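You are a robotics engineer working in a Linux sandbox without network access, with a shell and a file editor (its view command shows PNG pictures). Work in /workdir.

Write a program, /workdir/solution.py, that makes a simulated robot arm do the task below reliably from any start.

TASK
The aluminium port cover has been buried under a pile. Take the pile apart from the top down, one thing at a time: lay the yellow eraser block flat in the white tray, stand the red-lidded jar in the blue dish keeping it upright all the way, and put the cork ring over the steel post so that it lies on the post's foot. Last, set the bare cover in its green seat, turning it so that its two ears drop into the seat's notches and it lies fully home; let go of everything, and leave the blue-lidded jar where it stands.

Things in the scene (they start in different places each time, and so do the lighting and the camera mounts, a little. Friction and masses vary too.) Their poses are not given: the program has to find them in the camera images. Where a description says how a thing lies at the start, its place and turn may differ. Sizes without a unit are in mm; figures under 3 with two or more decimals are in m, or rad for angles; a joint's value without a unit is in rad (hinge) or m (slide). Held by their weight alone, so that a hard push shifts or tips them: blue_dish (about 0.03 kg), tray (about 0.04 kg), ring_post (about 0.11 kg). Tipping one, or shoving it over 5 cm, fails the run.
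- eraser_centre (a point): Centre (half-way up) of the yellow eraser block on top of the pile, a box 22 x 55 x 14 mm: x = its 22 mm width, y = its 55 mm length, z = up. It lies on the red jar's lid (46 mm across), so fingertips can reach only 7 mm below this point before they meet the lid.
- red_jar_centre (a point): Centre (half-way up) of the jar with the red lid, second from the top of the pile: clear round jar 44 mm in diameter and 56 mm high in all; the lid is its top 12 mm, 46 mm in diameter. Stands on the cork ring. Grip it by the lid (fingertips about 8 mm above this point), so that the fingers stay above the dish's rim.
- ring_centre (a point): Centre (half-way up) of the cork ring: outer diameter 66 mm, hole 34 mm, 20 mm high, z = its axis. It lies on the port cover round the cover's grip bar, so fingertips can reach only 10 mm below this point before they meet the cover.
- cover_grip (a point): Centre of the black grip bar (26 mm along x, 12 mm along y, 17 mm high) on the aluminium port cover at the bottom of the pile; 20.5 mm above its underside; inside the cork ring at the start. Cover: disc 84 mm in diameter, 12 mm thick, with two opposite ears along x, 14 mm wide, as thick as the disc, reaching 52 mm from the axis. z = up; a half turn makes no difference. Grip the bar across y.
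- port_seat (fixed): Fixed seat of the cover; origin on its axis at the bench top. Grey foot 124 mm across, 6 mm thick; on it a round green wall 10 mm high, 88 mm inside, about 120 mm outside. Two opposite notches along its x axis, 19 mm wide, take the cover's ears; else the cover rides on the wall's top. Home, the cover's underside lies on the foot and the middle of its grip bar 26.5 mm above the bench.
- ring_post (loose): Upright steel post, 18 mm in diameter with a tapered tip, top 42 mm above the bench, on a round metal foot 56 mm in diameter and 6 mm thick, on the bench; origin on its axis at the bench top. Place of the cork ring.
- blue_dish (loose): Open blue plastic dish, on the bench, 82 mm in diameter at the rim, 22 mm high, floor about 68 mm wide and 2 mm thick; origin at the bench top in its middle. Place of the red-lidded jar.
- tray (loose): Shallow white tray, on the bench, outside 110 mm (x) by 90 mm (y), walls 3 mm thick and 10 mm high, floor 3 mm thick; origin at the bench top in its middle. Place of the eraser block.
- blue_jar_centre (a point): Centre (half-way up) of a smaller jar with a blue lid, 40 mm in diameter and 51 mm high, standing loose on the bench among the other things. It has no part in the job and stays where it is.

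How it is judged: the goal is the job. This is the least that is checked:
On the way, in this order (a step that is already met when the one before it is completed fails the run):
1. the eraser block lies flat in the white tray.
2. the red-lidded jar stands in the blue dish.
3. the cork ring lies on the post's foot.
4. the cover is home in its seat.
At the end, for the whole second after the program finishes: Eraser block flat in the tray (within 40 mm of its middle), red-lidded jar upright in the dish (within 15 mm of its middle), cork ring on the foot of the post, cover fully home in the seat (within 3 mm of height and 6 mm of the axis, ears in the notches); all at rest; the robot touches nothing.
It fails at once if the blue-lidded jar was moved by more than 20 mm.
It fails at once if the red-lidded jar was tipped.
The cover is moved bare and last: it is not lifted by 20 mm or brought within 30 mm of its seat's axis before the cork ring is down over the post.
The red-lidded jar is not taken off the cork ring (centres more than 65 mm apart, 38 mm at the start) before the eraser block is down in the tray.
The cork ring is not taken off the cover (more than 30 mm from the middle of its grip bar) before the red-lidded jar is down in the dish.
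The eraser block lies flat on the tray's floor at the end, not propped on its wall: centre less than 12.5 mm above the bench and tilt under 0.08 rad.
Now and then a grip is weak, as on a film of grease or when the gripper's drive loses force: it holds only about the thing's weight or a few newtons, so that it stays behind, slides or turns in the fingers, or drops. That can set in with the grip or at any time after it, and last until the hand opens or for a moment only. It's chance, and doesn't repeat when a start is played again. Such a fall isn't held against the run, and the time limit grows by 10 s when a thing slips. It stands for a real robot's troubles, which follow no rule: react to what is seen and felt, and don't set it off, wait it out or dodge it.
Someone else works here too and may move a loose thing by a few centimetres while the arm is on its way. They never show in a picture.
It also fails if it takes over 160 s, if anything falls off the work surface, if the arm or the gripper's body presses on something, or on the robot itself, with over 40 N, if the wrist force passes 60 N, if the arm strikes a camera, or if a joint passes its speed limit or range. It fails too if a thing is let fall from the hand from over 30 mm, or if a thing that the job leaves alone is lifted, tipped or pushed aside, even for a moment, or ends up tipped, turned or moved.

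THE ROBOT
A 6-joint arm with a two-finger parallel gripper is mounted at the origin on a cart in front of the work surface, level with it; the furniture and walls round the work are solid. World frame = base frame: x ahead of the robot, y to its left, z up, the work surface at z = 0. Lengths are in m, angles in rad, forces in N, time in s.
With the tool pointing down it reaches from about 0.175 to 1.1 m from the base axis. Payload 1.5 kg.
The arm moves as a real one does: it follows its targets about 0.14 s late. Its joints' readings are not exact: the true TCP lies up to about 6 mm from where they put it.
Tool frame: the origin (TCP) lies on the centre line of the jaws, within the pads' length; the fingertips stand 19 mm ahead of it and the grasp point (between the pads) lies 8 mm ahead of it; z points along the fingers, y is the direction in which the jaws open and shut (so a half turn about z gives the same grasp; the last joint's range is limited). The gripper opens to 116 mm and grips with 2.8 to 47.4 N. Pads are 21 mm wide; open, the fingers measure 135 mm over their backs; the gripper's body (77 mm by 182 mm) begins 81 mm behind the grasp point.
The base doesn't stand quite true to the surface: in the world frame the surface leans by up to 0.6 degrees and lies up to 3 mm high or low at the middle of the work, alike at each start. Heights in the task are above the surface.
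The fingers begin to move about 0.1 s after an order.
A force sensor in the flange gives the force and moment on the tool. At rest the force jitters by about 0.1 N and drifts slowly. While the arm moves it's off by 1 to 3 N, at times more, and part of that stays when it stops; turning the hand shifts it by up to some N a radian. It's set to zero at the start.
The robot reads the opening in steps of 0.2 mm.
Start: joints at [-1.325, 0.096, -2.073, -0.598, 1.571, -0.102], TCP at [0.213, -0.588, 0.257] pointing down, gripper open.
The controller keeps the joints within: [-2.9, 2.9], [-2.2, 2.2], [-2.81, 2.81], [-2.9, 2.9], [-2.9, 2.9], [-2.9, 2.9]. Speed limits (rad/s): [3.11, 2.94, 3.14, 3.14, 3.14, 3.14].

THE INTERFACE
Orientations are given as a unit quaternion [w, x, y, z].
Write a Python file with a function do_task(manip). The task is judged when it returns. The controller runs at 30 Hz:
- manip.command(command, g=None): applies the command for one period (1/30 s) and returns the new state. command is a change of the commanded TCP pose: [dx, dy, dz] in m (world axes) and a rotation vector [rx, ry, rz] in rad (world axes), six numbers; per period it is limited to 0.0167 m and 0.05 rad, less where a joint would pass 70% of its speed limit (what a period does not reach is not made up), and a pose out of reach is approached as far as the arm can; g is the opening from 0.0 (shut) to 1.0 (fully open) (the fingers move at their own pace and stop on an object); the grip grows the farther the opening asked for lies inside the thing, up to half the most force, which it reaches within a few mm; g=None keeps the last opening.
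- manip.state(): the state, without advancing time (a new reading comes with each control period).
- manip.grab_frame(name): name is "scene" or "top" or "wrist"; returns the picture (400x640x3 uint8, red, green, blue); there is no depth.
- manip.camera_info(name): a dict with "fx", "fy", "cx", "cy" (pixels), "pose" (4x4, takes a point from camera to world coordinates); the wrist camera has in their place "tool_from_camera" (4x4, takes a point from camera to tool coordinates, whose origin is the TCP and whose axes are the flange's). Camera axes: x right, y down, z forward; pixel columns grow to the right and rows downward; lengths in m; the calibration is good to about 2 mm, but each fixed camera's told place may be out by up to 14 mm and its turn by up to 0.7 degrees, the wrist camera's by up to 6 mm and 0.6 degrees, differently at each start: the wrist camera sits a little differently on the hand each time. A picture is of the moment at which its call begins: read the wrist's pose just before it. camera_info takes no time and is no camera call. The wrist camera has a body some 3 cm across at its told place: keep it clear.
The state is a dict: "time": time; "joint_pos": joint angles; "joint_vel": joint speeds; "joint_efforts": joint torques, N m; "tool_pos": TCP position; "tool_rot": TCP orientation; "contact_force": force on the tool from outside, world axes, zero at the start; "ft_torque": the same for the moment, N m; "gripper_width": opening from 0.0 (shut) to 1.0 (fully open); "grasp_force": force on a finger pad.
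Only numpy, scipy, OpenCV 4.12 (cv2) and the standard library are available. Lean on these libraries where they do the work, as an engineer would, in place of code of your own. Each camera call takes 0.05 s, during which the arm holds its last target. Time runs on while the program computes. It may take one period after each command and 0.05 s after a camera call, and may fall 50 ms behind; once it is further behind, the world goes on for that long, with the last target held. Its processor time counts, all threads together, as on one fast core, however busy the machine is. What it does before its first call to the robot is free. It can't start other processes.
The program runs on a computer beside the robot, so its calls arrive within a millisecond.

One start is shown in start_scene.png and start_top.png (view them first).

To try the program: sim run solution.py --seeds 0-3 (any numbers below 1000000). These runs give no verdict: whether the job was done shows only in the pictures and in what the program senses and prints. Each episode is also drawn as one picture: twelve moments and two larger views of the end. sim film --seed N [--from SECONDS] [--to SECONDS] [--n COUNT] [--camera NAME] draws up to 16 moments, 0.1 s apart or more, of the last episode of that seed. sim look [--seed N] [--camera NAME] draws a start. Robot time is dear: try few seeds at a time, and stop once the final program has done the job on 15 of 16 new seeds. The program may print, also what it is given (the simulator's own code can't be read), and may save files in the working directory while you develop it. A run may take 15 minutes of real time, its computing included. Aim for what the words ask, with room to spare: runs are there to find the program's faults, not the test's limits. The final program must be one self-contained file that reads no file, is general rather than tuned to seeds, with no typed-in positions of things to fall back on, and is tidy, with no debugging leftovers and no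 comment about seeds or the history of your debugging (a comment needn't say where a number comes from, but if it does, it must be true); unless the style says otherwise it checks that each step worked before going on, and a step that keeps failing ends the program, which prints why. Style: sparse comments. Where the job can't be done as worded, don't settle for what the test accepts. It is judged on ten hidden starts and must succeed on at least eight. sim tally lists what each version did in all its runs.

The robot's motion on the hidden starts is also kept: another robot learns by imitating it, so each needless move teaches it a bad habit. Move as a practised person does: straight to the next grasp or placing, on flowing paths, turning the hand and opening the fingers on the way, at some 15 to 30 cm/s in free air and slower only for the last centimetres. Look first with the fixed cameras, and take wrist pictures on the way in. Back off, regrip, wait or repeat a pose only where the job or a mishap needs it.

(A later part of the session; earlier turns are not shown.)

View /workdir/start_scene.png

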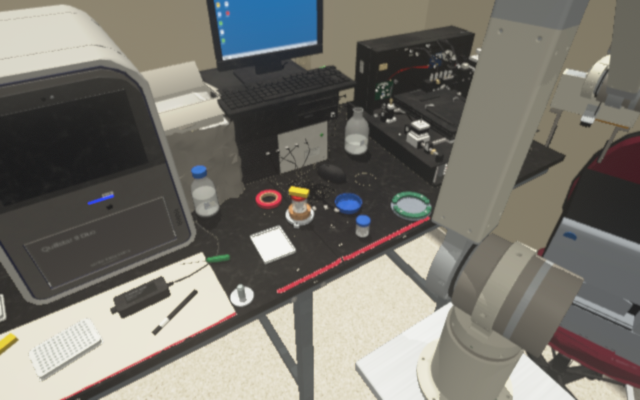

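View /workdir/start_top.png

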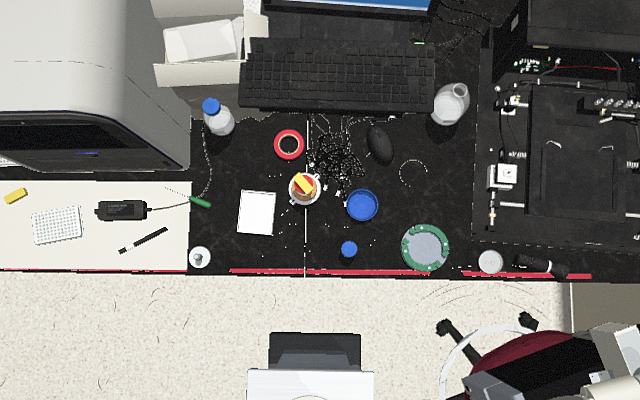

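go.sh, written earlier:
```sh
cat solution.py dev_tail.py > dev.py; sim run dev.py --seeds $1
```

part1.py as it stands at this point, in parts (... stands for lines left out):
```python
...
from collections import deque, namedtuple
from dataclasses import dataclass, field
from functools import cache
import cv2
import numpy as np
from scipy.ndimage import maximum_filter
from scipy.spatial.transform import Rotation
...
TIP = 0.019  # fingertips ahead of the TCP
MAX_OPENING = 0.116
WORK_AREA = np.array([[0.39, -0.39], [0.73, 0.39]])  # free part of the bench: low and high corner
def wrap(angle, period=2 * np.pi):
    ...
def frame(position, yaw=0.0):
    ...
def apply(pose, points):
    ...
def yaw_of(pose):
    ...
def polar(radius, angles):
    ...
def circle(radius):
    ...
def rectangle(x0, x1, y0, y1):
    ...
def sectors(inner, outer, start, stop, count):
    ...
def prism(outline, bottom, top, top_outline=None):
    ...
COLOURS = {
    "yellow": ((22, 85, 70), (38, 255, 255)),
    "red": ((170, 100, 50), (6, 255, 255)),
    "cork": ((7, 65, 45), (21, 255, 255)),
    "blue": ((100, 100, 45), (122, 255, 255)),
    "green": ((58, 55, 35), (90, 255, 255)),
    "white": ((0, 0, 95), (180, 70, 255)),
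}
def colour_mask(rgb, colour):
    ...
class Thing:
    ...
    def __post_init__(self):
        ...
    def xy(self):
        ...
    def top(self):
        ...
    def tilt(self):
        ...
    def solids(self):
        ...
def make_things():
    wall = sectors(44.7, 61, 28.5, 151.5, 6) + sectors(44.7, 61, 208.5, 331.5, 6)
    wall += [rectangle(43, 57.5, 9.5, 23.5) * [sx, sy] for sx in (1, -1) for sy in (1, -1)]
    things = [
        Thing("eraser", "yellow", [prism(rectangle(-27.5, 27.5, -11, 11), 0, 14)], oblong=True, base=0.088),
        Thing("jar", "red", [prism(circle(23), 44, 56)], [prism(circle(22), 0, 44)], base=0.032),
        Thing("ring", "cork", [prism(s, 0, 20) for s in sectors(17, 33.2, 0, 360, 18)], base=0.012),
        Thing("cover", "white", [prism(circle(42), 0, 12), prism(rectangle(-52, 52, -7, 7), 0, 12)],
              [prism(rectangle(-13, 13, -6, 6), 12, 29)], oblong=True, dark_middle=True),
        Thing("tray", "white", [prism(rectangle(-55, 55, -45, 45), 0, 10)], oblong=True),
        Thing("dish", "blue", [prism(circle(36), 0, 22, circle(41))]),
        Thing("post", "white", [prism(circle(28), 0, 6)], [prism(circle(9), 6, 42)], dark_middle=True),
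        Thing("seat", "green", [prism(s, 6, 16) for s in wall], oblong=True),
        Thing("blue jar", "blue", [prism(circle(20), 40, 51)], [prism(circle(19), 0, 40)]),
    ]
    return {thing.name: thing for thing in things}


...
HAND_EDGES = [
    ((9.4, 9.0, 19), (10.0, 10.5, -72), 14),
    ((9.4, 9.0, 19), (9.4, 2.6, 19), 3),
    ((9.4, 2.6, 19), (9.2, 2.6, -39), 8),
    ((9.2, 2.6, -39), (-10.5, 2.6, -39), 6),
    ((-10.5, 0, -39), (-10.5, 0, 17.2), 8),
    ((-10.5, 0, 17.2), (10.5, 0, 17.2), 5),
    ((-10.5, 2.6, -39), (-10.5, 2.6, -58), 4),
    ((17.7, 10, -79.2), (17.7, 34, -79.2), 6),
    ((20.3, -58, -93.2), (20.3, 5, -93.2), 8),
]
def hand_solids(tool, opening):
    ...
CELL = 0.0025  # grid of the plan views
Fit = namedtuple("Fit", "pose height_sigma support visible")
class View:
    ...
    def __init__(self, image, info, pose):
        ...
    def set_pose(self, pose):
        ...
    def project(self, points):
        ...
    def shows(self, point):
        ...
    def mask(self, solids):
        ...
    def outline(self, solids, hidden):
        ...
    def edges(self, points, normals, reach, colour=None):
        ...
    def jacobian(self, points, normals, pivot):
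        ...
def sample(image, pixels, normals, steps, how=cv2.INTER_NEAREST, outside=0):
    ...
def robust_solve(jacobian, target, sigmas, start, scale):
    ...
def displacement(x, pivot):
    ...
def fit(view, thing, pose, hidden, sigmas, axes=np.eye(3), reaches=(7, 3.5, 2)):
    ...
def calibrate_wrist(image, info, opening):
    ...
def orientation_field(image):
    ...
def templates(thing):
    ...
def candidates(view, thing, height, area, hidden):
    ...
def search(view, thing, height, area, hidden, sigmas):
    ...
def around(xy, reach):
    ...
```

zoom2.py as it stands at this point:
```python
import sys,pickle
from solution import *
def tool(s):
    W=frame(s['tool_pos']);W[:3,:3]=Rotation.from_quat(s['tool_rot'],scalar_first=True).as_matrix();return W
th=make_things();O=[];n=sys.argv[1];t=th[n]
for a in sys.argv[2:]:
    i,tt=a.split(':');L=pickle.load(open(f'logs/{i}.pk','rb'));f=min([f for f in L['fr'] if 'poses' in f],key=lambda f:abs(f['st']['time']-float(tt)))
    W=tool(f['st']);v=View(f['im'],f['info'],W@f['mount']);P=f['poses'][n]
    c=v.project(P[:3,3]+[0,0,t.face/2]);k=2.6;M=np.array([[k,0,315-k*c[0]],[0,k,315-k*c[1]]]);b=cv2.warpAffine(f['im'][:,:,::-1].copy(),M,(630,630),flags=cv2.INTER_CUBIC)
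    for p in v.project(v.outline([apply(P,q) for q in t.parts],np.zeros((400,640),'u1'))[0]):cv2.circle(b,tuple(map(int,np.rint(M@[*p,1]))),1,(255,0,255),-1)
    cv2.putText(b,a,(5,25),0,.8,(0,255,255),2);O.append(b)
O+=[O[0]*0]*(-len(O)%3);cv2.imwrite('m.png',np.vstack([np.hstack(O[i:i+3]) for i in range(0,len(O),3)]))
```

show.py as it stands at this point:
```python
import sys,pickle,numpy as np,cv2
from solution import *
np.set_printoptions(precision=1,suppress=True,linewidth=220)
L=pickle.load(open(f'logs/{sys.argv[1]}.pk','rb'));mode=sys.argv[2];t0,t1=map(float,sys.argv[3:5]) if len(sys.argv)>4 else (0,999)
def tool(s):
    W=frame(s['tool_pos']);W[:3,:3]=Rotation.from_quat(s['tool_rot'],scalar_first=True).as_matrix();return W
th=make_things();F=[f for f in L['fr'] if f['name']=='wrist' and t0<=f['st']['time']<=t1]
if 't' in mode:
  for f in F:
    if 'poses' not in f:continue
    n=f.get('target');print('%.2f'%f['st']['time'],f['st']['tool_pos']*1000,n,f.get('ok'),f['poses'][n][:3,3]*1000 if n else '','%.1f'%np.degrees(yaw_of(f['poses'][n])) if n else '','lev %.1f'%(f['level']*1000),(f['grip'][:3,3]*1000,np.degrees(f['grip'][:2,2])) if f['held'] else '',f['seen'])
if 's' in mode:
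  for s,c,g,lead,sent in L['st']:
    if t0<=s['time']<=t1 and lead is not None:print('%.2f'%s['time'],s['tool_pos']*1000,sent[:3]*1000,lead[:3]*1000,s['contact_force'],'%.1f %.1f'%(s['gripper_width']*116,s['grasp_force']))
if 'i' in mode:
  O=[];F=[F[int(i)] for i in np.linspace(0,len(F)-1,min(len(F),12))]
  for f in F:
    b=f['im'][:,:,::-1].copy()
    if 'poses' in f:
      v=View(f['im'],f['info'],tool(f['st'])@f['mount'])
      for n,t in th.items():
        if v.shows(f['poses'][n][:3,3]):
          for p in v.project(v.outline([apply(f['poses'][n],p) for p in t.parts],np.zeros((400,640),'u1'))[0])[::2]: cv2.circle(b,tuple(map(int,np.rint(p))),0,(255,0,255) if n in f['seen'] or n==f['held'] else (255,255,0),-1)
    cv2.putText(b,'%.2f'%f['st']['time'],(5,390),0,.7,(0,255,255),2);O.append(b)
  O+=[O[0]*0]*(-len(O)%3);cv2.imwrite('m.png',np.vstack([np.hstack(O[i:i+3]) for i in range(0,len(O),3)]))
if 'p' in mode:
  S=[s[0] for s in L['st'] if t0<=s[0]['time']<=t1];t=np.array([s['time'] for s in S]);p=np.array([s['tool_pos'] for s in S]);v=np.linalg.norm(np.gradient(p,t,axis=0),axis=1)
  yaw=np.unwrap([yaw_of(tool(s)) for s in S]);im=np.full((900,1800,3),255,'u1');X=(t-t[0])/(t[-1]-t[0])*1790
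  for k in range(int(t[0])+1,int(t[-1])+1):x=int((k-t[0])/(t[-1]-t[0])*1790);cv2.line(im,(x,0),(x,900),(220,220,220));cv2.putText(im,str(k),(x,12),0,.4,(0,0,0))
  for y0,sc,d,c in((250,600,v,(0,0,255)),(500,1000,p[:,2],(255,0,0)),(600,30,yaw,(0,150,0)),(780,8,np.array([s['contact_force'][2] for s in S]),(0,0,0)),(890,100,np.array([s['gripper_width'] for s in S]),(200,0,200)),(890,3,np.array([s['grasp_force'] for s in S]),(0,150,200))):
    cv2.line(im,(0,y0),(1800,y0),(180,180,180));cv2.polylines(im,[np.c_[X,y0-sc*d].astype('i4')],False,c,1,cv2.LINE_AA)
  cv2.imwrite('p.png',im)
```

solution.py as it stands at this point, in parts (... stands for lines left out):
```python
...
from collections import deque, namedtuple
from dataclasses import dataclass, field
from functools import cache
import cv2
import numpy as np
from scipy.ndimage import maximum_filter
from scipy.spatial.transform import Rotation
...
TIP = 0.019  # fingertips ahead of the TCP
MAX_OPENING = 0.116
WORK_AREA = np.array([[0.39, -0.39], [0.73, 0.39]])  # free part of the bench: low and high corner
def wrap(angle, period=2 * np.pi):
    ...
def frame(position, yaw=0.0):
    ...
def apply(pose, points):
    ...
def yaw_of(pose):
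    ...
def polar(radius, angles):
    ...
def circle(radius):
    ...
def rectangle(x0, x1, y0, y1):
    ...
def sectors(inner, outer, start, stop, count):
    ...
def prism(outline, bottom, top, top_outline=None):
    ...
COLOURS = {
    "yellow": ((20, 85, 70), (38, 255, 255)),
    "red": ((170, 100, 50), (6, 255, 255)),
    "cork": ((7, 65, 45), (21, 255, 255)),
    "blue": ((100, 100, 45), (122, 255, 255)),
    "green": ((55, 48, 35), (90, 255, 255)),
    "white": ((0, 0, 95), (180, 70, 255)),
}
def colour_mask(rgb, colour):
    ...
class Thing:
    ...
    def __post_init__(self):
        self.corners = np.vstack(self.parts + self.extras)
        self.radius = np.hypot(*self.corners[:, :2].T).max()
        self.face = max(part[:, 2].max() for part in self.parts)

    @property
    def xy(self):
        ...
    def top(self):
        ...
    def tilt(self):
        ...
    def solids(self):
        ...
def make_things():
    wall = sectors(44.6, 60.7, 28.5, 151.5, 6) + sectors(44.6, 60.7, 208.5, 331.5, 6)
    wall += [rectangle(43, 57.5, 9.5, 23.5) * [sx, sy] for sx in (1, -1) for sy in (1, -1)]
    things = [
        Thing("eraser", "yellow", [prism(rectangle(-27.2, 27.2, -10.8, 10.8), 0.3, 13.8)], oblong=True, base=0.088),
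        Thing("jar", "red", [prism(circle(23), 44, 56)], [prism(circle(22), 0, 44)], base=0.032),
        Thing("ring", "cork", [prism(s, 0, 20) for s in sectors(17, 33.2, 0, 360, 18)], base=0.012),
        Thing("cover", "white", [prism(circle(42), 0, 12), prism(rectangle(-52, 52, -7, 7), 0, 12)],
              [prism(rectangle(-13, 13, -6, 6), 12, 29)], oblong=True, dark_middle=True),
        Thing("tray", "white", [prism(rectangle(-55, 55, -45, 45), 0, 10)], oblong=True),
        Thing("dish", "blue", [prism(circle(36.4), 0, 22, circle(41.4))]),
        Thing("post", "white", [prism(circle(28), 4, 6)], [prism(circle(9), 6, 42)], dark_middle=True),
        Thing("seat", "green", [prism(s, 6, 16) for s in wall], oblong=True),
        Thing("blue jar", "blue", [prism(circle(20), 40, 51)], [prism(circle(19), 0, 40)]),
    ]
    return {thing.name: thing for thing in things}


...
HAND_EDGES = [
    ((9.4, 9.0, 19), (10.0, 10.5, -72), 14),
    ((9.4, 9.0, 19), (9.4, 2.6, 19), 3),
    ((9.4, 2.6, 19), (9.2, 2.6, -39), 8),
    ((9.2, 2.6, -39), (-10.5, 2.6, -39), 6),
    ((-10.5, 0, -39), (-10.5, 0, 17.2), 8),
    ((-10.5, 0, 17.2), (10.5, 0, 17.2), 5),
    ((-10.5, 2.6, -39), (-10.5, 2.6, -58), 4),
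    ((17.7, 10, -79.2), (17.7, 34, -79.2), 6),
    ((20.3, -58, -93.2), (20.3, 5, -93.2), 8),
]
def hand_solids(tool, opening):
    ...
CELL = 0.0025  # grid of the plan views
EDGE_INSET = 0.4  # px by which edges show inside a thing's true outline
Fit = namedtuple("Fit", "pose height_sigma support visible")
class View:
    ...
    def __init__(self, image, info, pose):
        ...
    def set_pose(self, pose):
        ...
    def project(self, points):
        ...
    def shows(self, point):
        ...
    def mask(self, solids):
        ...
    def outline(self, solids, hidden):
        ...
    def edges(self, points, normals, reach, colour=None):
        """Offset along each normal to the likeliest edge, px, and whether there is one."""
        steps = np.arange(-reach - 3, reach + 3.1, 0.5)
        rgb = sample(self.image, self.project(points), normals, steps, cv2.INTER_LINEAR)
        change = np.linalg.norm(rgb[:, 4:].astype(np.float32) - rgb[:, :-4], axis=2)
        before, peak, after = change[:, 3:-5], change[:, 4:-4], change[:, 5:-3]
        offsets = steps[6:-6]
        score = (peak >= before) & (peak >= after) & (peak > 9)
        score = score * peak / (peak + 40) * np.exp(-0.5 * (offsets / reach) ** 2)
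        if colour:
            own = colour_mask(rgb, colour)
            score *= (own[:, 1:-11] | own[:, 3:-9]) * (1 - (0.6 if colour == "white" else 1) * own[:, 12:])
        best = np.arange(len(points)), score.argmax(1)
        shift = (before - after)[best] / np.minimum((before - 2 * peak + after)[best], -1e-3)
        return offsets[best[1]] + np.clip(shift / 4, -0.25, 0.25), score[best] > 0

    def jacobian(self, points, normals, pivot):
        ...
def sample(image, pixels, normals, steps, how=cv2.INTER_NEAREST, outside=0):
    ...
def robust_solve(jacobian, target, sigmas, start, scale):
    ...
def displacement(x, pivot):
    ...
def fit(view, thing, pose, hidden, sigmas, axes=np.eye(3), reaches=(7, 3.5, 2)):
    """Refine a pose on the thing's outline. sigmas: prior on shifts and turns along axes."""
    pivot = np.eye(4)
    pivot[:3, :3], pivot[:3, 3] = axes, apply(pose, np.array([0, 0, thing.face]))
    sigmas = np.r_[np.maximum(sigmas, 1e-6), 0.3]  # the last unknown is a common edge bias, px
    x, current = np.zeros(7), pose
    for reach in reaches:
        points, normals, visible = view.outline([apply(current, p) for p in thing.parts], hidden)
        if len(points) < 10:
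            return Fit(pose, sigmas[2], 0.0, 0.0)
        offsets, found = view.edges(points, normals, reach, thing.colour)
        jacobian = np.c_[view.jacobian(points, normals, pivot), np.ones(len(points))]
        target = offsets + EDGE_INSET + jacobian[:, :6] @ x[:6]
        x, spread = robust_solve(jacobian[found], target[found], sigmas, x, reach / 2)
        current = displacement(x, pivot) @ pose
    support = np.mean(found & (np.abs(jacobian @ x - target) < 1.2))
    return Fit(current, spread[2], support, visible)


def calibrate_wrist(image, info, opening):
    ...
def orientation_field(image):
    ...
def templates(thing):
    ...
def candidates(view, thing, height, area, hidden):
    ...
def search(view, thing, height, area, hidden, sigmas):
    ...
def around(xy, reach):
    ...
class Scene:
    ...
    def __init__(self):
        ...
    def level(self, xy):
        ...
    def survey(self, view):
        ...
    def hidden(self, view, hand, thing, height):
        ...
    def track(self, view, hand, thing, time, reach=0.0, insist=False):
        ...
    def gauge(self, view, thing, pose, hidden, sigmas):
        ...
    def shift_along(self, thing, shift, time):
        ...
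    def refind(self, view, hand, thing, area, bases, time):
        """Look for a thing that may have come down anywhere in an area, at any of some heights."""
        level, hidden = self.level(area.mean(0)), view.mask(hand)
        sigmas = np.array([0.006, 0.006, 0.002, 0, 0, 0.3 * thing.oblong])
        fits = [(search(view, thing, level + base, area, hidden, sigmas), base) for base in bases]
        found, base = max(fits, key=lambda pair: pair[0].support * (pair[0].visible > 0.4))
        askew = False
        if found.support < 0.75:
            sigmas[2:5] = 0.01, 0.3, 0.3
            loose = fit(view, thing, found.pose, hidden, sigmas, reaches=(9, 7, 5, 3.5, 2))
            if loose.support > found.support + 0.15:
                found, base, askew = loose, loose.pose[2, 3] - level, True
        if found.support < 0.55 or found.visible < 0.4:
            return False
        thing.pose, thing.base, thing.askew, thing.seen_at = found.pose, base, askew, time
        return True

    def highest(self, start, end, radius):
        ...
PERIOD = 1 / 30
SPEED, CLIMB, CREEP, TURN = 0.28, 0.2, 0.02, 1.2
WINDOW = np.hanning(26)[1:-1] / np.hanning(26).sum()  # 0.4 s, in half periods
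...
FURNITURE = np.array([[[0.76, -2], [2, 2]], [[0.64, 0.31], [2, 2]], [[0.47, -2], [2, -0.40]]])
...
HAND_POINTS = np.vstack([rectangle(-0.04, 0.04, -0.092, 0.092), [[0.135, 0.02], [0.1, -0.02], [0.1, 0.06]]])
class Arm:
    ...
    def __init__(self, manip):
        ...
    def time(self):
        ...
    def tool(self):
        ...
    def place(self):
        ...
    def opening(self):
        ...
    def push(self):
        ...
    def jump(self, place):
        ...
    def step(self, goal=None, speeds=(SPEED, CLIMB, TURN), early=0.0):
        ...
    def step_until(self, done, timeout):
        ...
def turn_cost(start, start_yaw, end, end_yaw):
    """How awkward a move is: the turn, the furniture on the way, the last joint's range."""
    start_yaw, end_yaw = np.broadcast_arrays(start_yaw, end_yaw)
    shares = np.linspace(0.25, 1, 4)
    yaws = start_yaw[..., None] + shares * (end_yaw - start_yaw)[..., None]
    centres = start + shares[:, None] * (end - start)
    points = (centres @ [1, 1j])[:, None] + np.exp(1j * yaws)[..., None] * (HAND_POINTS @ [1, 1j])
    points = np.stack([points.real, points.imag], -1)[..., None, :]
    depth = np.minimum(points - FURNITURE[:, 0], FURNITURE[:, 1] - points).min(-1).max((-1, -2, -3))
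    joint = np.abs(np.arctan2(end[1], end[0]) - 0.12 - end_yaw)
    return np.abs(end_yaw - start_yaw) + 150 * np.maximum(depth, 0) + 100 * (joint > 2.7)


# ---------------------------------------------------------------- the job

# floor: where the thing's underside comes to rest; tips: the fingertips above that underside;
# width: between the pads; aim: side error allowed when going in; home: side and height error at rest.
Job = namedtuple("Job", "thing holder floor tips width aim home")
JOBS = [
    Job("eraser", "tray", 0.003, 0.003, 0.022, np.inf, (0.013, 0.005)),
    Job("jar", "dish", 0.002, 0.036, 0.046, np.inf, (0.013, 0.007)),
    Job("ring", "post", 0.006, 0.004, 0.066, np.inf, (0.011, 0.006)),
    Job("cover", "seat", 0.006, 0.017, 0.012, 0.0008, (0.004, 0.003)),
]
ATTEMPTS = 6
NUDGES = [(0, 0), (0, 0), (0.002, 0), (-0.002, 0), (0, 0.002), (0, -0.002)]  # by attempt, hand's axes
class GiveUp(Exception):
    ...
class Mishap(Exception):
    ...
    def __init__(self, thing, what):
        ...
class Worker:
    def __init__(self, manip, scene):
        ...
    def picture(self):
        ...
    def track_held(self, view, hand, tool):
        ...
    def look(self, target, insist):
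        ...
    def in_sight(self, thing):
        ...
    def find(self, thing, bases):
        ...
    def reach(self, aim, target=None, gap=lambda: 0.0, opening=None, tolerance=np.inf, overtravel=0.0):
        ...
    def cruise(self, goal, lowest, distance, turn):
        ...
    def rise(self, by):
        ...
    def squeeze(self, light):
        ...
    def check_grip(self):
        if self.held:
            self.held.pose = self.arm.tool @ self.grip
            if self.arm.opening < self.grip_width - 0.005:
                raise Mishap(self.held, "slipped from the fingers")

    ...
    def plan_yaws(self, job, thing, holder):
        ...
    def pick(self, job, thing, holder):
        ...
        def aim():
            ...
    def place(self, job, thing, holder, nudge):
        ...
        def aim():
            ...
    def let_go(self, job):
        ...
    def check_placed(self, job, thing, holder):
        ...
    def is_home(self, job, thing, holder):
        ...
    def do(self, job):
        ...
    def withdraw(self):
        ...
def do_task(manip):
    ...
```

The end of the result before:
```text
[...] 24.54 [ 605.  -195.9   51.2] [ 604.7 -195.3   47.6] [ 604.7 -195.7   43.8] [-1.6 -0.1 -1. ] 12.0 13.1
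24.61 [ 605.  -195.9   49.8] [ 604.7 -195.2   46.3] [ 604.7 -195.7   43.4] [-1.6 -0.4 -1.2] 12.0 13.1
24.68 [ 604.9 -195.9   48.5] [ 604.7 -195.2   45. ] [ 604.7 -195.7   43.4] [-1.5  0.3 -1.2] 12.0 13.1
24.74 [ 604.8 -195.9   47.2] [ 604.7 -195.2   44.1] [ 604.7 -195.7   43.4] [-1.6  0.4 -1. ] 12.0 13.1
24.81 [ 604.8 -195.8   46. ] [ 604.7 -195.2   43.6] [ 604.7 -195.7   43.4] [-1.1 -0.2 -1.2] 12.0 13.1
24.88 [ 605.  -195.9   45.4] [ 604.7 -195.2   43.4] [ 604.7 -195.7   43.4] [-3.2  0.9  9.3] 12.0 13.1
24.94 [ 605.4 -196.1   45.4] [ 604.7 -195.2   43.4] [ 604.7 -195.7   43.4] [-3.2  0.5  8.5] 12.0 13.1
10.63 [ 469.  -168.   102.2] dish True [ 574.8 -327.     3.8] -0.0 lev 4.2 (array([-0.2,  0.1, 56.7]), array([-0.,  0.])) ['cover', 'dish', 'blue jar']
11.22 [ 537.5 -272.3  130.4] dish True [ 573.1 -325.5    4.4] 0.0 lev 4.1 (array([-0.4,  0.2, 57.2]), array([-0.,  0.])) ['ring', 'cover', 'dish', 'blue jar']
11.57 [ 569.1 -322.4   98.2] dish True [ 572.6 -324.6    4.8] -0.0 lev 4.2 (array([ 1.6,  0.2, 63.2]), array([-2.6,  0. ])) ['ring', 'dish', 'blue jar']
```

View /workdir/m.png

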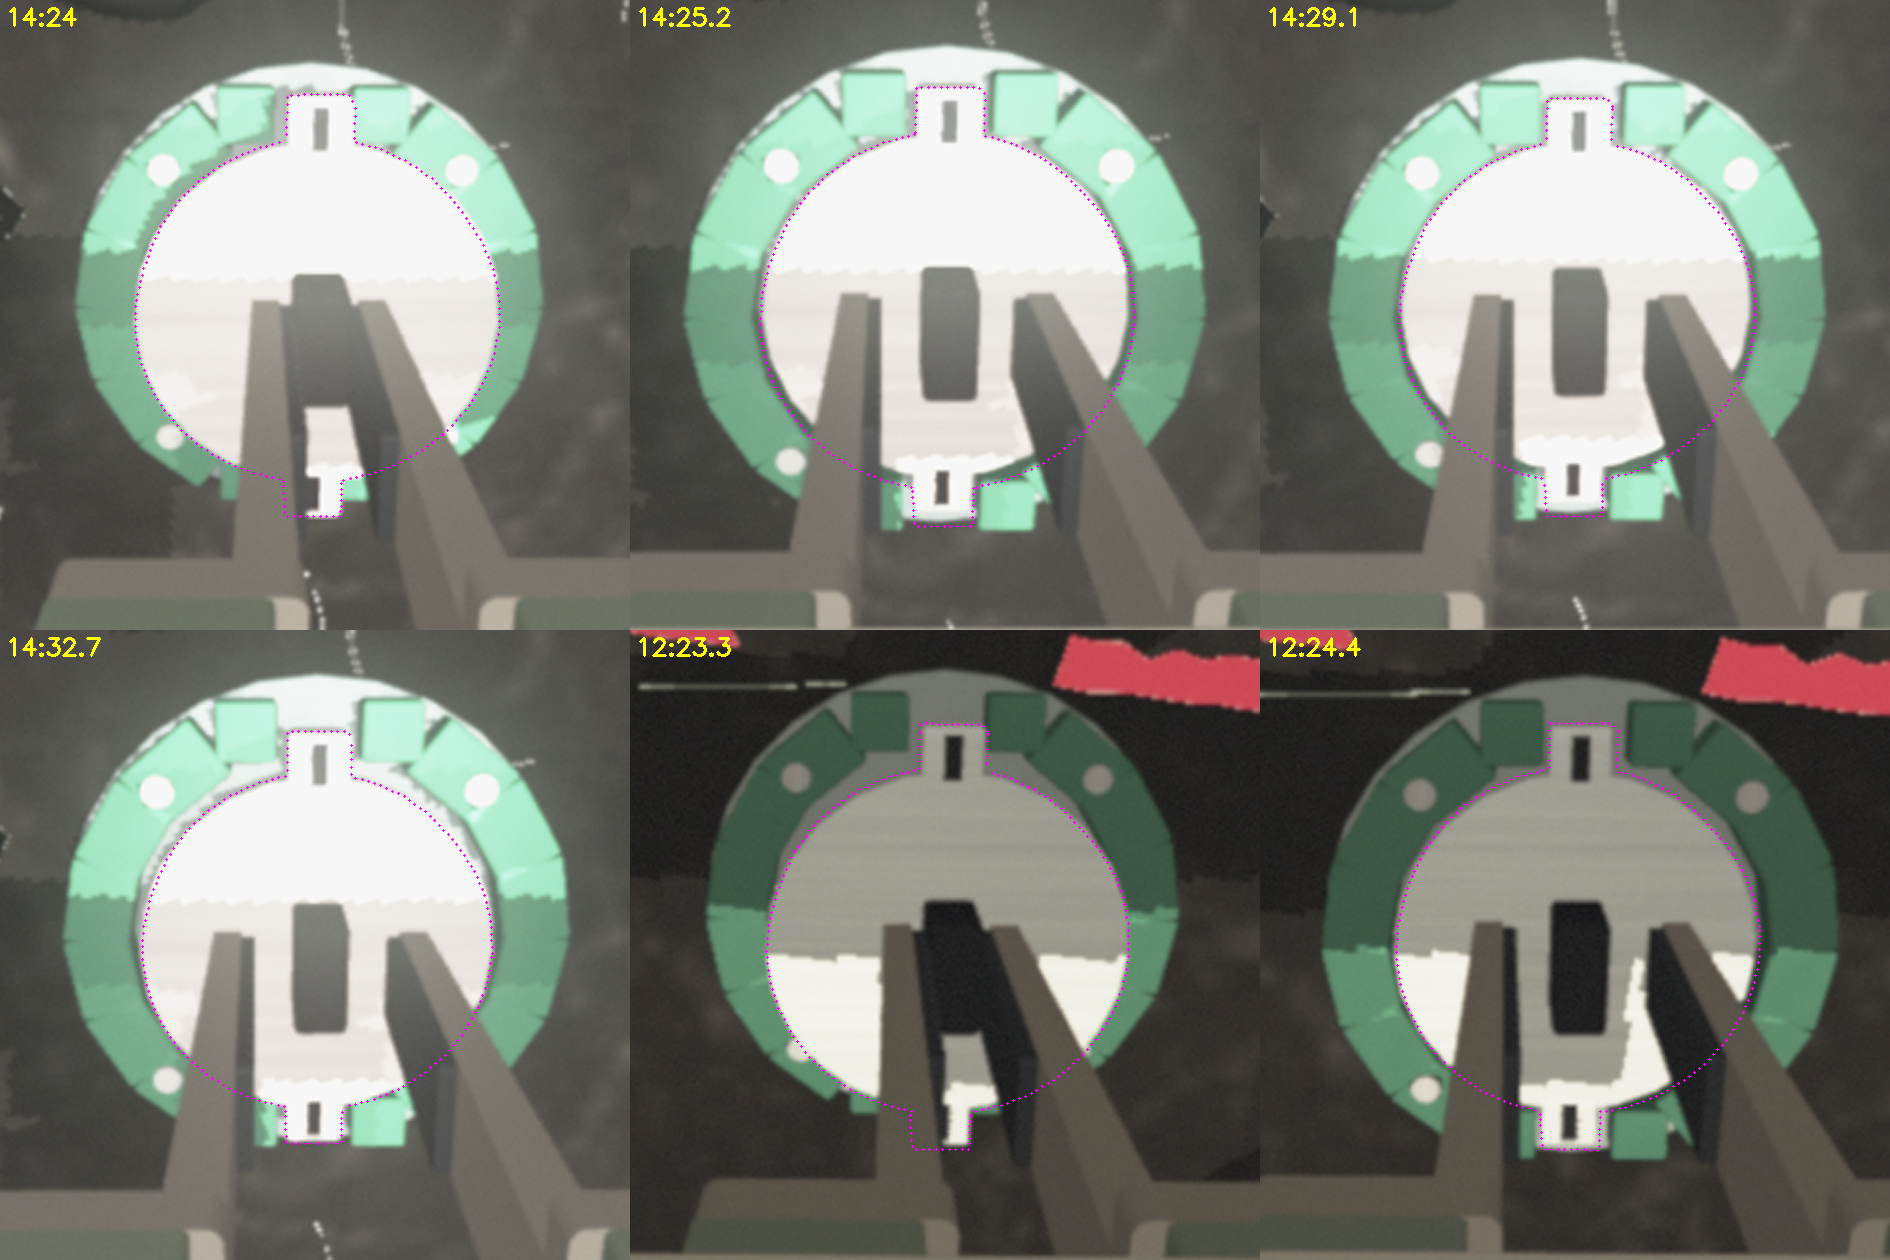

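```bash
cd /workdir; cat > prof.py <<'E'
import sys,pickle
from solution import *
np.set_printoptions(linewidth=220)
def tool(s):
    W=frame(s['tool_pos']);W[:3,:3]=Rotation.from_quat(s['tool_rot'],scalar_first=True).as_matrix();return W
O=[]
for i in range(4,17):
    L=pickle.load(open(f'logs/{i}.pk','rb'));F=[f for f in L['fr'] if f.get('held')=='cover' and 'target' in f]
    if not F:continue
    r=[]
    for f in (F[0],[g for g in F if g['st']['time']<F[0]['st']['time']+3.5][-1]):
        W=tool(f['st']);v=View(f['im'],f['info'],W@f['mount']);c=v.project(apply(W@F[0]['grip'],np.array([0,0,.012])))
        k=4;M=np.array([[k,0,240-k*c[0]],[0,k,400-k*c[1]]]);b=cv2.warpAffine(f['im'][:,:,::-1].copy(),M,(480,280),flags=cv2.INTER_CUBIC)
        for p in v.project(apply(W@F[0]['grip'],prism(circle(42),0,12))):cv2.circle(b,tuple(map(int,np.rint(M@[*p,1]))),1,(255,0,255),-1)
        r.append(b)
    O.append(np.hstack(r))
cv2.imwrite('m.png',np.vstack([np.hstack(O[i:i+2]) for i in range(0,12,2)]))
E
python3 prof.py
```

View /workdir/m.png

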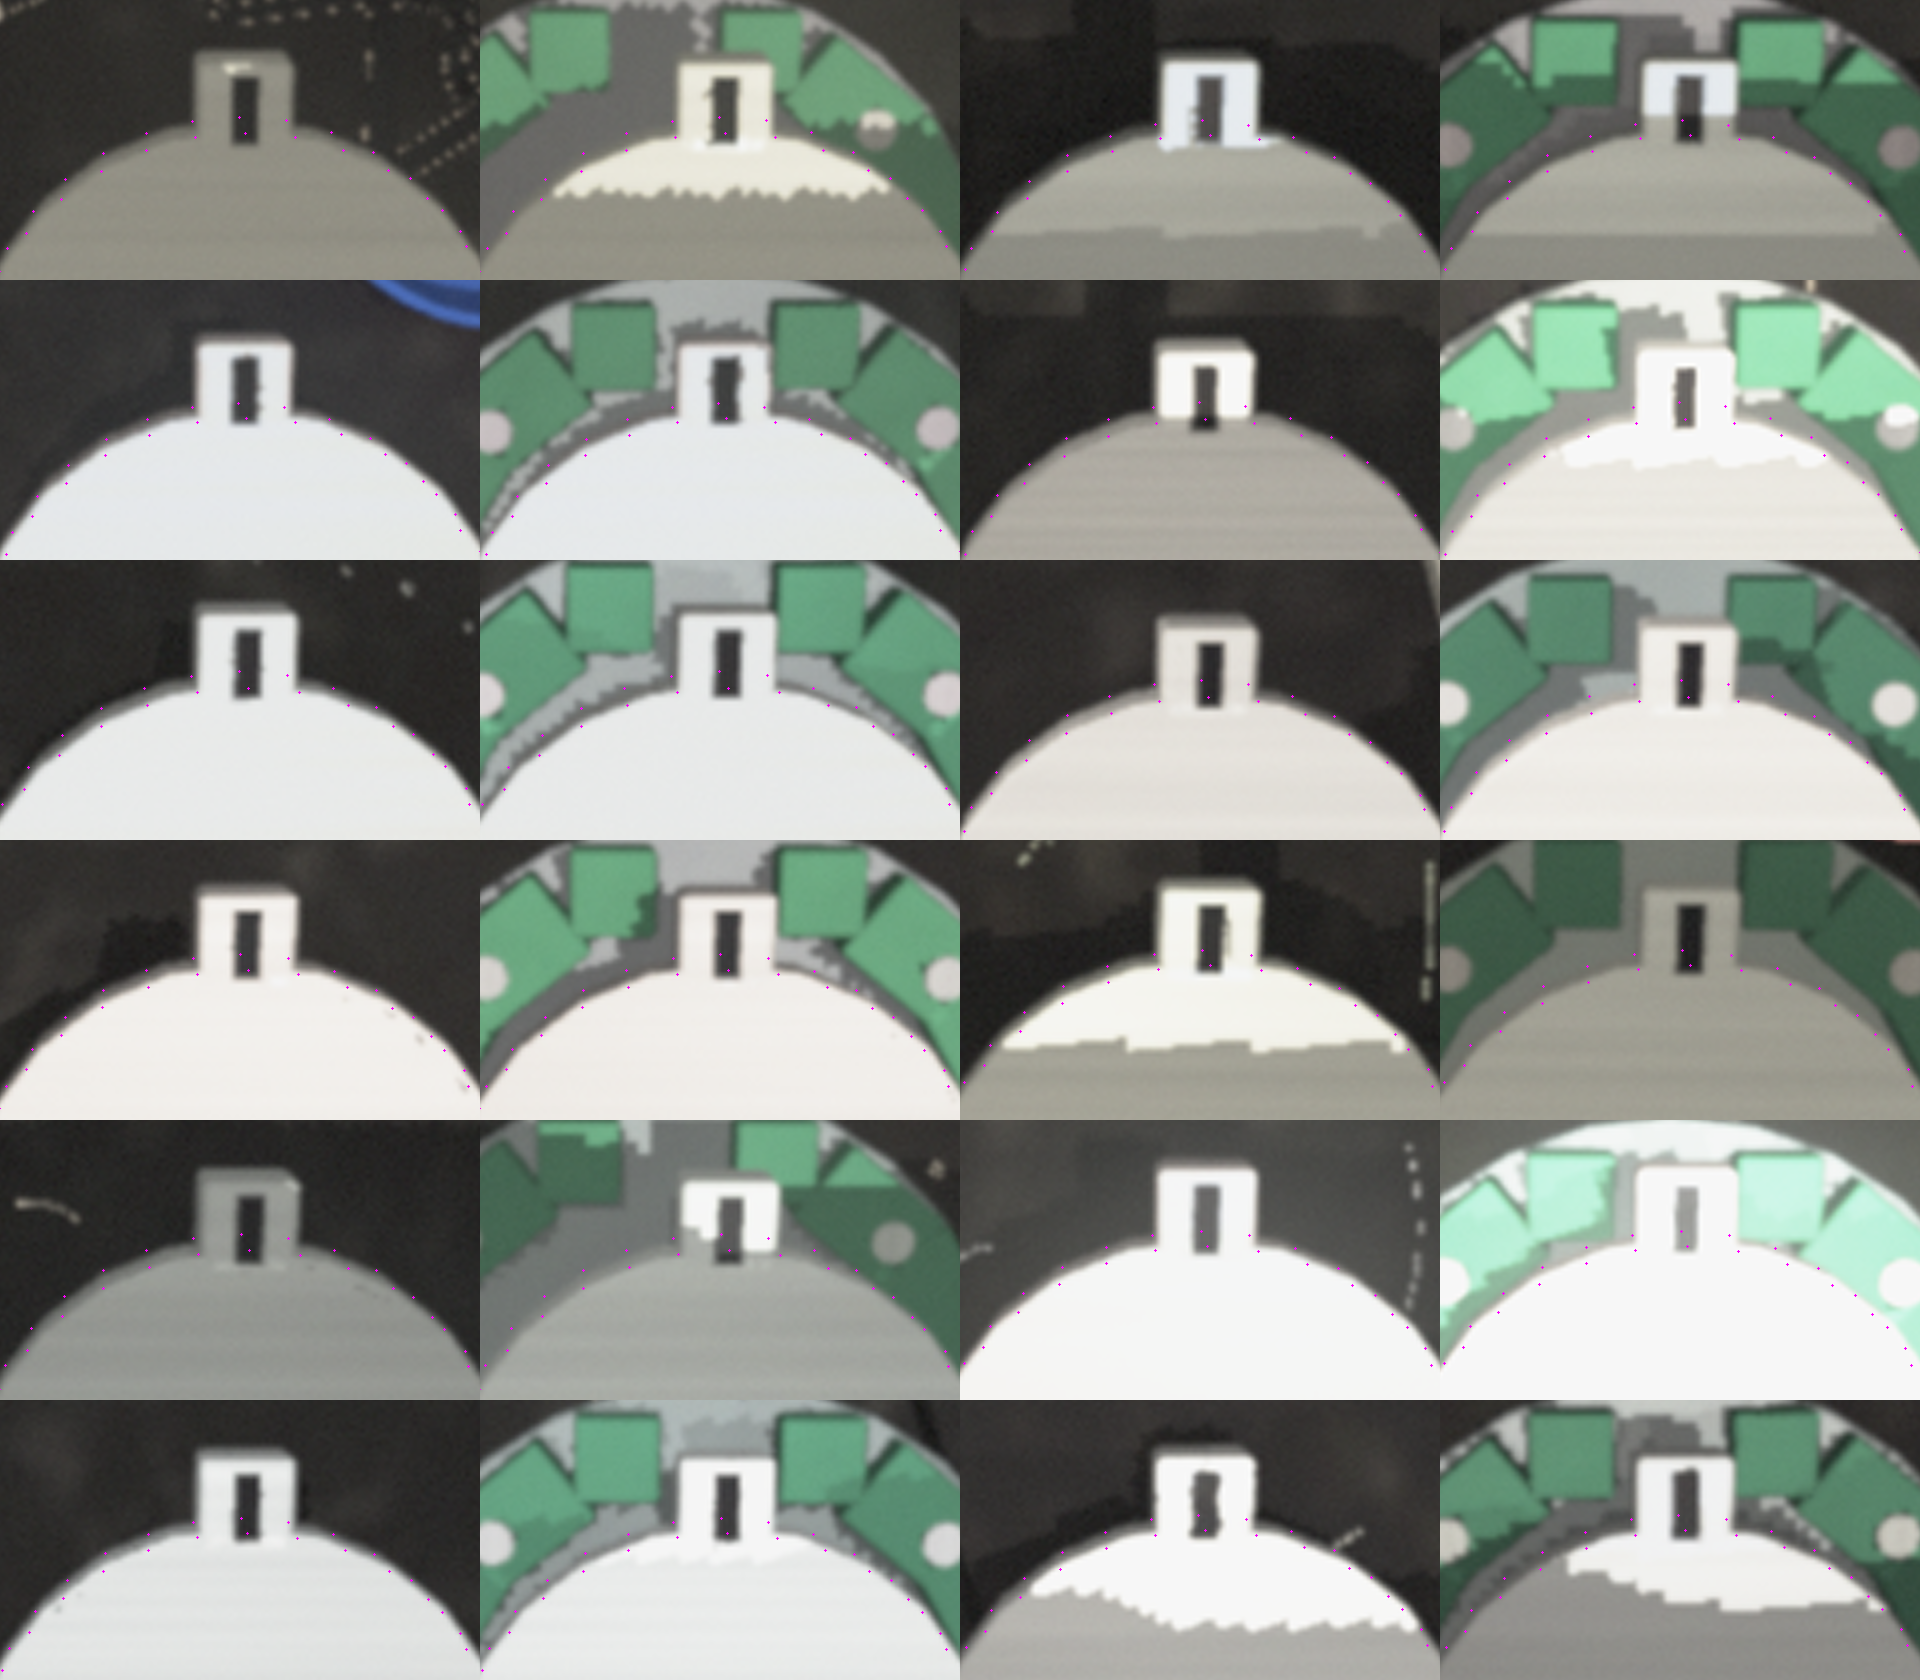

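```bash
cd /workdir; python3 - <<'E'
exec(open('ed.py').read())
rep("prism(circle(28), 4, 6)","prism(circle(28), 0, 6)")
rep("""        self.face = max(part[:, 2].max() for part in self.parts)
""","""        self.face = max(part[:, 2].max() for part in self.parts)
        # The grey sides of white things blend with their surround, so only their tops are fitted.
        self.shown = [p[len(p) // 2:] if self.colour == "white" else p for p in self.parts]
""")
rep("view.outline([apply(current, p) for p in thing.parts], hidden)","view.outline([apply(current, p) for p in thing.shown], hidden)")
rep("""        change = np.linalg.norm(rgb[:, 4:].astype(np.float32) - rgb[:, :-4], axis=2)
""","""        profile = rgb.astype(np.float32)
        if colour == "white":
            profile = np.maximum(profile, 0.62 * profile[:, :len(steps) // 2].max(1, keepdims=True))
        change = np.linalg.norm(profile[:, 4:] - profile[:, :-4], axis=2)
""")
rep("prism(circle(23), 44, 56)","prism(circle(22.8), 44, 56)")
rep("rectangle(-27.2, 27.2, -10.8, 10.8), 0.3, 13.8)","rectangle(-27.3, 27.3, -10.8, 10.8), 0, 14)")
save()
E
sed -i 's/for q in t.parts\]/for q in t.shown]/' bias.py zoom.py zoom2.py; sed -i 's/for p in t.parts\]/for p in t.shown]/' show.py
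python3 bias.py
cat > seated.py <<'E'
import sys,pickle
from solution import *
np.set_printoptions(precision=1,suppress=True,linewidth=220)
def tool(s):
    W=frame(s['tool_pos']);W[:3,:3]=Rotation.from_quat(s['tool_rot'],scalar_first=True).as_matrix();return W
sc=Scene();th=sc.things;c=th['cover']
for i in map(int,sys.argv[1:]):
    L=pickle.load(open(f'logs/{i}.pk','rb'));F=[f for f in L['fr'] if f.get('held')=='cover' and 'target' in f]
    if not F:continue
    g=F[0]['grip'];o=[]
    for f in [f for f in F if f['st']['time']<F[0]['st']['time']+3.6]:
        W=tool(f['st']);v=View(f['im'],f['info'],W@f['mount']);c.pose=W@g;h=v.mask(hand_solids(W,.012)+c.solids()[2:])
        r=fit(v,c,c.pose,h,[.002,.0005,.001,0,0,.01],W[:3,:3],(4,2));g=np.linalg.inv(W)@r.pose;o.append('%.1f/%.1f(%.2f)'%(g[0,3]*1000,g[2,3]*1000,r.support));last=f
    f=[q for q in L['fr'] if q['st']['time']>last['st']['time']][0];W=tool(f['st']);v=View(f['im'],f['info'],W@f['mount'])
    for n in th:th[n].pose=f['poses'][n]
    s=th['seat'].pose;P=frame(s[:3,3]+[0,0,.006],yaw_of(s));r=fit(v,c,P,sc.hidden(v,hand_solids(W,f['st']['gripper_width']*.116),c,P[2,3]),[.005,.005,.008,0,0,.1])
    print(i,*o[-6:],'| seated',(r.pose[:3,3]-P[:3,3])@W[:3,:3]*[1000,1000,-1000],round(r.support,2))
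E
python3 seated.py 0 2 3 4 5 6 8 9 10 11 12 13 14 15 16
```

```text
eraser 36 z err -1.1 2.4 | free-bias z -2.8 bias -0.17 sd 0.36 slope vs dist [ 0.01 -1.92]
cover 45 z err -2.0 1.0 | free-bias z -1.4 bias -0.72 sd 0.3 slope vs dist [-0.01  1.57]
tray 45 z err -1.4 1.2 | free-bias z -2.1 bias -0.27 sd 0.91 slope vs dist [ 0.01 -3.65]
dish 44 z err 0.7 1.0 | free-bias z 0.4 bias -0.42 sd 1.8 slope vs dist [ 0.01 -3.18]
seat 23 z err -0.4 0.7 | free-bias z -0.5 bias -0.47 sd 0.08 slope vs dist [-0.02  4.08]
jar 31 z err 0.1 1.0 | free-bias z -3.4 bias 0.24 sd 1.72 slope vs dist [ 0.02 -5.74]
ring 18 z err -1.4 1.3 | free-bias z -1.4 bias -0.52 sd 0.16 slope vs dist [-0.03  5.56]
post 20 z err -6.9 2.3 | free-bias z -7.6 bias -0.35 sd 1.12 slope vs dist [-0.04  3.61]
blue jar 5 z err -0.1 0.8 | free-bias z -0.5 bias -0.28 sd 1.64 slope vs dist [  0.04 -11.34]
0 0.3/34.3(0.99) 0.3/34.0(0.99) 0.4/33.9(0.97) 0.3/34.0(1.00) 0.3/33.9(0.98) | seated [ 3.2 -0.2  1. ] 0.97
2 0.3/34.3(0.99) 0.4/33.9(0.96) 0.5/33.7(0.98) 0.4/33.6(0.91) | seated [ 1.8 -0.5  0.4] 0.92
3 -2.4/35.6(0.99) -2.4/35.4(0.97) -2.4/35.3(0.93) -2.4/35.2(0.95) -2.4/35.2(0.97) | seated [ 0.9  0.4 -0.6] 0.95
4 1.6/36.6(0.98) 1.4/36.6(0.94) 1.3/36.6(0.99) 1.2/36.4(0.97) | seated [ 1.  -1.2  1. ] 0.97
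5 -0.5/37.3(1.00) -0.4/37.2(1.00) -0.4/37.0(0.99) -0.4/36.9(0.99) -0.3/36.6(1.00) -0.3/36.5(1.00) | seated [ 1.9 -0.8  0.4] 0.99
6 0.9/36.5(1.00) 1.0/36.5(0.97) 1.0/36.2(1.00) 1.0/36.0(0.97) 1.0/35.7(0.96) 1.1/35.5(0.99) | seated [ 1.9 -0.5 -0.7] 0.94
8 0.9/37.5(0.97) 0.6/37.9(0.99) 0.8/37.9(0.98) 0.9/37.5(0.97) 1.0/37.3(0.97) | seated [ 2.2  0.1 -1.4] 0.92
9 0.5/37.1(1.00) 0.4/36.9(1.00) 0.5/36.8(0.99) 0.5/36.8(1.00) 0.5/36.8(1.00) | seated [-0.1  0.1 -1.1] 0.97
10 1.5/36.6(0.99) 1.4/36.7(1.00) 1.7/36.4(1.00) 1.6/36.5(0.99) 1.5/36.6(0.97) 1.5/36.4(0.99) | seated [ 1.7  0.9 -0.8] 0.99
11 0.9/37.2(0.99) 0.8/36.9(0.99) 0.9/36.6(0.95) 0.9/36.7(1.00) 0.9/36.6(1.00) | seated [ 2.1 -0.  -1.2] 0.98
12 0.8/36.8(1.00) 1.2/36.5(0.97) 1.1/36.5(0.96) 1.1/36.3(0.99) 1.1/36.0(0.97) 1.1/35.9(0.98) | seated [ 0.6 -1.5 -0.1] 0.94
13 0.8/38.0(0.97) 0.5/38.3(0.97) 0.3/38.4(0.98) 0.3/38.2(0.99) | seated [ 0.6 -0.2 -1.2] 0.97
14 2.1/36.0(1.00) 2.2/36.1(1.00) 2.3/35.7(0.95) 2.5/35.2(0.98) 2.5/35.1(0.99) | seated [ 1.7  0.1 -0.7] 0.94
15 0.4/36.2(1.00) 0.4/36.0(0.99) 0.4/36.0(0.99) 0.4/35.9(0.98) 0.5/35.7(0.99) 0.5/35.7(0.98) | seated [ 1.1 -0.1 -1.5] 0.99
16 1.3/36.9(1.00) 1.2/36.7(0.99) 1.2/36.6(0.95) 1.3/36.2(0.99) 1.4/36.1(0.98) | seated [ 1.2 -0.5 -0.9] 0.98
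```

```bash
cd /workdir; python3 - <<'E'
exec(open('ed.py').read())
rep("prism(circle(28), 0, 6)","prism(circle(28), 0, 6, circle(27.3))")
rep("prism(circle(42), 0, 12)","prism(circle(42), 0, 12, circle(41.8))")
between("        fits = [(search(view, thing, level + base, area","        if found.support < 0.55 or found.visible < 0.4:",'''        fits = [search(view, thing, level + base, area, hidden, sigmas) for base in bases]
        found = max(fits, key=lambda one: one.support * (one.visible > 0.4))
        sigmas[2] = 0.01
        found, tilted = fit(view, thing, found.pose, hidden, sigmas), False
        if found.support < 0.75 and len(bases) > 1:
            sigmas[3:5] = 0.3
            loose = fit(view, thing, found.pose, hidden, sigmas, reaches=(9, 7, 5, 3.5, 2))
            if loose.support > found.support + 0.15:
                found, tilted = loose, True
''')
rep('''        thing.pose, thing.base, thing.askew, thing.seen_at = found.pose, base, askew, time
''','''        height = found.pose[2, 3] - level
        base = min(bases, key=lambda one: abs(one - height))
        thing.askew = len(bases) > 1 and (tilted or height > base + 0.007)
        thing.pose, thing.base, thing.seen_at = found.pose, height if thing.askew else base, time
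''')
rep('''                raise Mishap(self.held, "slipped from the fingers")''','''                self.arm.jump(self.arm.sent)
                raise Mishap(self.held, "slipped from the fingers")''')
rep("(0.004, 0.003)","(0.0045, 0.0035)")
save()
E
sh go.sh 8,9,12,14,16,18,19,20
```

```text
seed 8: ran (28.01 s, 0.53 s of it while the program computed)
  peaks (forces smoothed over 0.04 s; joint_speed as a share of its limit): {'wrist_N': 10.66, 'joint_speed': 0.33}; upsets: ['tray was moved 16 mm at 2.0 s']
  printed:
      eraser: eraser@3.6:None tray@6.2:2.6 | rel [-0.2 -0.7  0.3] tilt 0.000 dyaw -1.518 grip [-0.6 -0.  23.6]
      jar: jar@8.5:None dish@12.0:-2.0 | rel [ 1.4  0.9 -0.8] tilt 0.000 dyaw -0.001 grip [-1.3  0.1 57.5]
      ring: ring@15.1:None post@18.3:-2.2 | rel [ 0.5  0.3 -2. ] tilt 0.000 dyaw -0.001 grip [ 0.2  0.1 24.1]
      cover: cover@21.3:None seat@25.7:0.7 | rel [ 1.8  0.9 -0. ] tilt 0.000 dyaw -0.003 grip [-0.6 -0.1 35.8]
    done
    log 20
seed 9: ran (25.92 s, 0.52 s of it while the program computed)
  peaks (forces smoothed over 0.04 s; joint_speed as a share of its limit): {'wrist_N': 20.71, 'joint_speed': 0.49}; upsets: ['tray was moved 22 mm at 3.3 s']
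  printed:
      eraser: eraser@4.6:None tray@6.8:0.7 | rel [-2.  -0.4 -1.3] tilt 0.000 dyaw 0.495 grip [-0.  -0.3 24. ]
      jar: jar@9.2:None dish@11.8:-1.6 | rel [ 0.9 -1.  -0.6] tilt 0.000 dyaw 0.000 grip [-0.3  0.  57. ]
      ring: ring@14.5:None post@17.2:-1.9 | rel [ 0.5  0.7 -2.3] tilt 0.000 dyaw 0.001 grip [-0.1  0.1 24.2]
      cover: cover@20.0:None seat@23.6:0.4 | rel [ 1.9 -1.4  1.3] tilt 0.000 dyaw -0.005 grip [-0.2 -0.1 36.4]
    done
    log 19
seed 12: ran (26.02 s, 0.48 s of it while the program computed)
  peaks (forces smoothed over 0.04 s; joint_speed as a share of its limit): {'wrist_N': 15.46, 'joint_speed': 0.55}
  printed:
      eraser: eraser@3.5:None tray@5.8:1.8 | rel [ 1.2 -0.2 -0.7] tilt 0.000 dyaw 0.590 grip [ 0.3  0.1 23.3]
      jar: jar@8.2:None dish@11.4:-0.9 | rel [ 2.1 -0.1 -0.6] tilt 0.000 dyaw -0.001 grip [-1.1  0.1 57.9]
      ring: ring@14.4:None post@16.9:-0.9 | rel [ 1.5 -0.7 -1. ] tilt 0.000 dyaw 0.000 grip [-0.6 -0.  24.1]
      cover: cover@19.3:None seat@23.7:0.2 | rel [ 1.3  0.8 -0.9] tilt 0.000 dyaw 0.001 grip [-0.2 -0.1 36.7]
    done
    log 17
seed 14: ran (33.19 s, 0.76 s of it while the program computed)
  peaks (forces smoothed over 0.04 s; joint_speed as a share of its limit): {'wrist_N': 13.24, 'joint_speed': 0.33}
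  printed:
    5.4 s: the eraser slipped from the fingers
      found 5.8 eraser [504.9 192.4  92. ] base 88.0 askew False tilt 0.00
      eraser: eraser@4.6:None tray@5.4:EXC eraser@7.2:None tray@9.3:1.8 | rel [-2.4  0.4  0.3] tilt 0.000 dyaw -1.516 grip [-0.1  0.4 23.1]
      jar: jar@11.7:None dish@14.8:-2.3 | rel [ 1.5 -0.9 -1.2] tilt 0.000 dyaw -0.000 grip [-0.7  0.2 57. ]
    18.4 s: the ring slipped from the fingers
      found 18.8 ring [510.7 199.6  17.2] base 12.0 askew False tilt 0.00
      ring: ring@17.7:None post@18.4:EXC ring@20.0:None post@23.0:None | rel [-0.7  0.  -0. ] tilt 0.000 dyaw -0.000 grip [-0.5  0.1 24.8]
    23.4 s: the ring does not lie as it was set down
      found 24.5 ring [437.5 -36.   10.2] base 6.0 askew False tilt 0.00
      cover: -@24.4:None cover@26.8:None seat@30.8:0.6 | rel [ 1.6 -1.3  0.8] tilt 0.000 dyaw 0.000 grip [-1.  -0.2 36.2]
    done
    log 18
seed 16: ran (25.64 s, 0.47 s of it while the program computed)
  peaks (forces smoothed over 0.04 s; joint_speed as a share of its limit): {'wrist_N': 14.52, 'joint_speed': 0.58}; upsets: ['tray was moved 20 mm at 2.0 s']
  printed:
      eraser: eraser@4.2:None tray@6.6:0.2 | rel [ 0.6  0.3 -1.1] tilt 0.000 dyaw 0.264 grip [-0.2 -0.2 23.6]
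      jar: jar@8.9:None dish@11.8:-1.7 | rel [ 0.6 -1.1 -0.9] tilt 0.000 dyaw -0.000 grip [-0.6  0.1 56.9]
      ring: ring@14.4:None post@17.2:0.3 | rel [ 2.9  0.9 -0.2] tilt 0.000 dyaw -0.000 grip [ 0.1  0.  23.1]
      cover: cover@19.7:None seat@23.4:0.5 | rel [ 1.6  0.1 -0.3] tilt 0.000 dyaw 0.000 grip [-0.1 -0.2 36.3]
    done
    log 22
seed 18: stopped at 7.02 s: the arm or the gripper's body pressed on something with over 40 N (gripper body/arm wrist3 on wash_bottle_c1) (7.02 s, 0.42 s of it while the program computed)
  peaks (forces smoothed over 0.04 s; joint_speed as a share of its limit): {'wrist_N': 42.67, 'joint_speed': 0.42}; upsets: ['tray was moved 35 mm at 5.2 s']
  printed:
    6.4 s: the tray is blocked
      found 6.4 tray [701.3 218.2   5.9] base 0.0 askew False tilt 0.00
    log 21 eraser@4.1:None tray@6.4:EXC
seed 19: ran (27.71 s, 0.38 s of it while the program computed)
  peaks (forces smoothed over 0.04 s; joint_speed as a share of its limit): {'wrist_N': 16.01, 'joint_speed': 0.35}
  printed:
      eraser: eraser@4.3:None tray@6.9:1.4 | rel [ 0.2  0.5 -1.4] tilt 0.000 dyaw 0.845 grip [ 0.1 -0.  22.6]
      jar: jar@9.7:None dish@12.3:None | rel [-0.7 -0.9 -0.8] tilt 0.000 dyaw 0.000 grip [-0.4 -0.1 56.7]
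      ring: ring@14.8:None post@18.6:None | rel [-0.2 -0.6 -3.4] tilt 0.000 dyaw -0.000 grip [ 0.6  0.  22.2]
      cover: cover@21.9:None seat@25.4:0.2 | rel [ 0.2  0.2 -0.1] tilt 0.000 dyaw 0.002 grip [-0.2 -0.1 35.8]
    done
    log 24
seed 20: ran (25.92 s, 0.47 s of it while the program computed)
  peaks (forces smoothed over 0.04 s; joint_speed as a share of its limit): {'wrist_N': 14.79, 'joint_speed': 0.37}; upsets: ['tray was moved 26 mm at 1.7 s']
  printed:
      eraser: eraser@4.1:None tray@6.4:1.7 | rel [-1.7  0.9  0.8] tilt 0.000 dyaw -1.228 grip [-0.  -0.1 23.3]
      jar: jar@8.8:None dish@11.6:-1.2 | rel [ 0.2  0.3 -0.4] tilt 0.000 dyaw -0.001 grip [-0.4 -0.  57.2]
      ring: ring@14.2:None post@16.8:-1.4 | rel [ 0.5  0.1 -1.3] tilt 0.000 dyaw 0.000 grip [-0.   0.  24.3]
      cover: cover@19.8:None seat@23.6:0.5 | rel [ 1.5  0.2 -0.1] tilt 0.000 dyaw 0.004 grip [-0.4 -0.1 37.2]
    done
    log 23
seed 8 drawn, picture: /workdir/pics/film_28_8.png
seed 9 drawn, picture: /workdir/pics/film_28_9.png
seed 12 drawn, picture: /workdir/pics/film_28_12.png
seed 14 drawn, picture: /workdir/pics/film_28_14.png
seed 16 drawn, picture: /workdir/pics/film_28_16.png
seed 18 drawn, picture: /workdir/pics/film_28_18.png
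seed 19 drawn, picture: /workdir/pics/film_28_19.png
seed 20 drawn, picture: /workdir/pics/film_28_20.png
8 run
```

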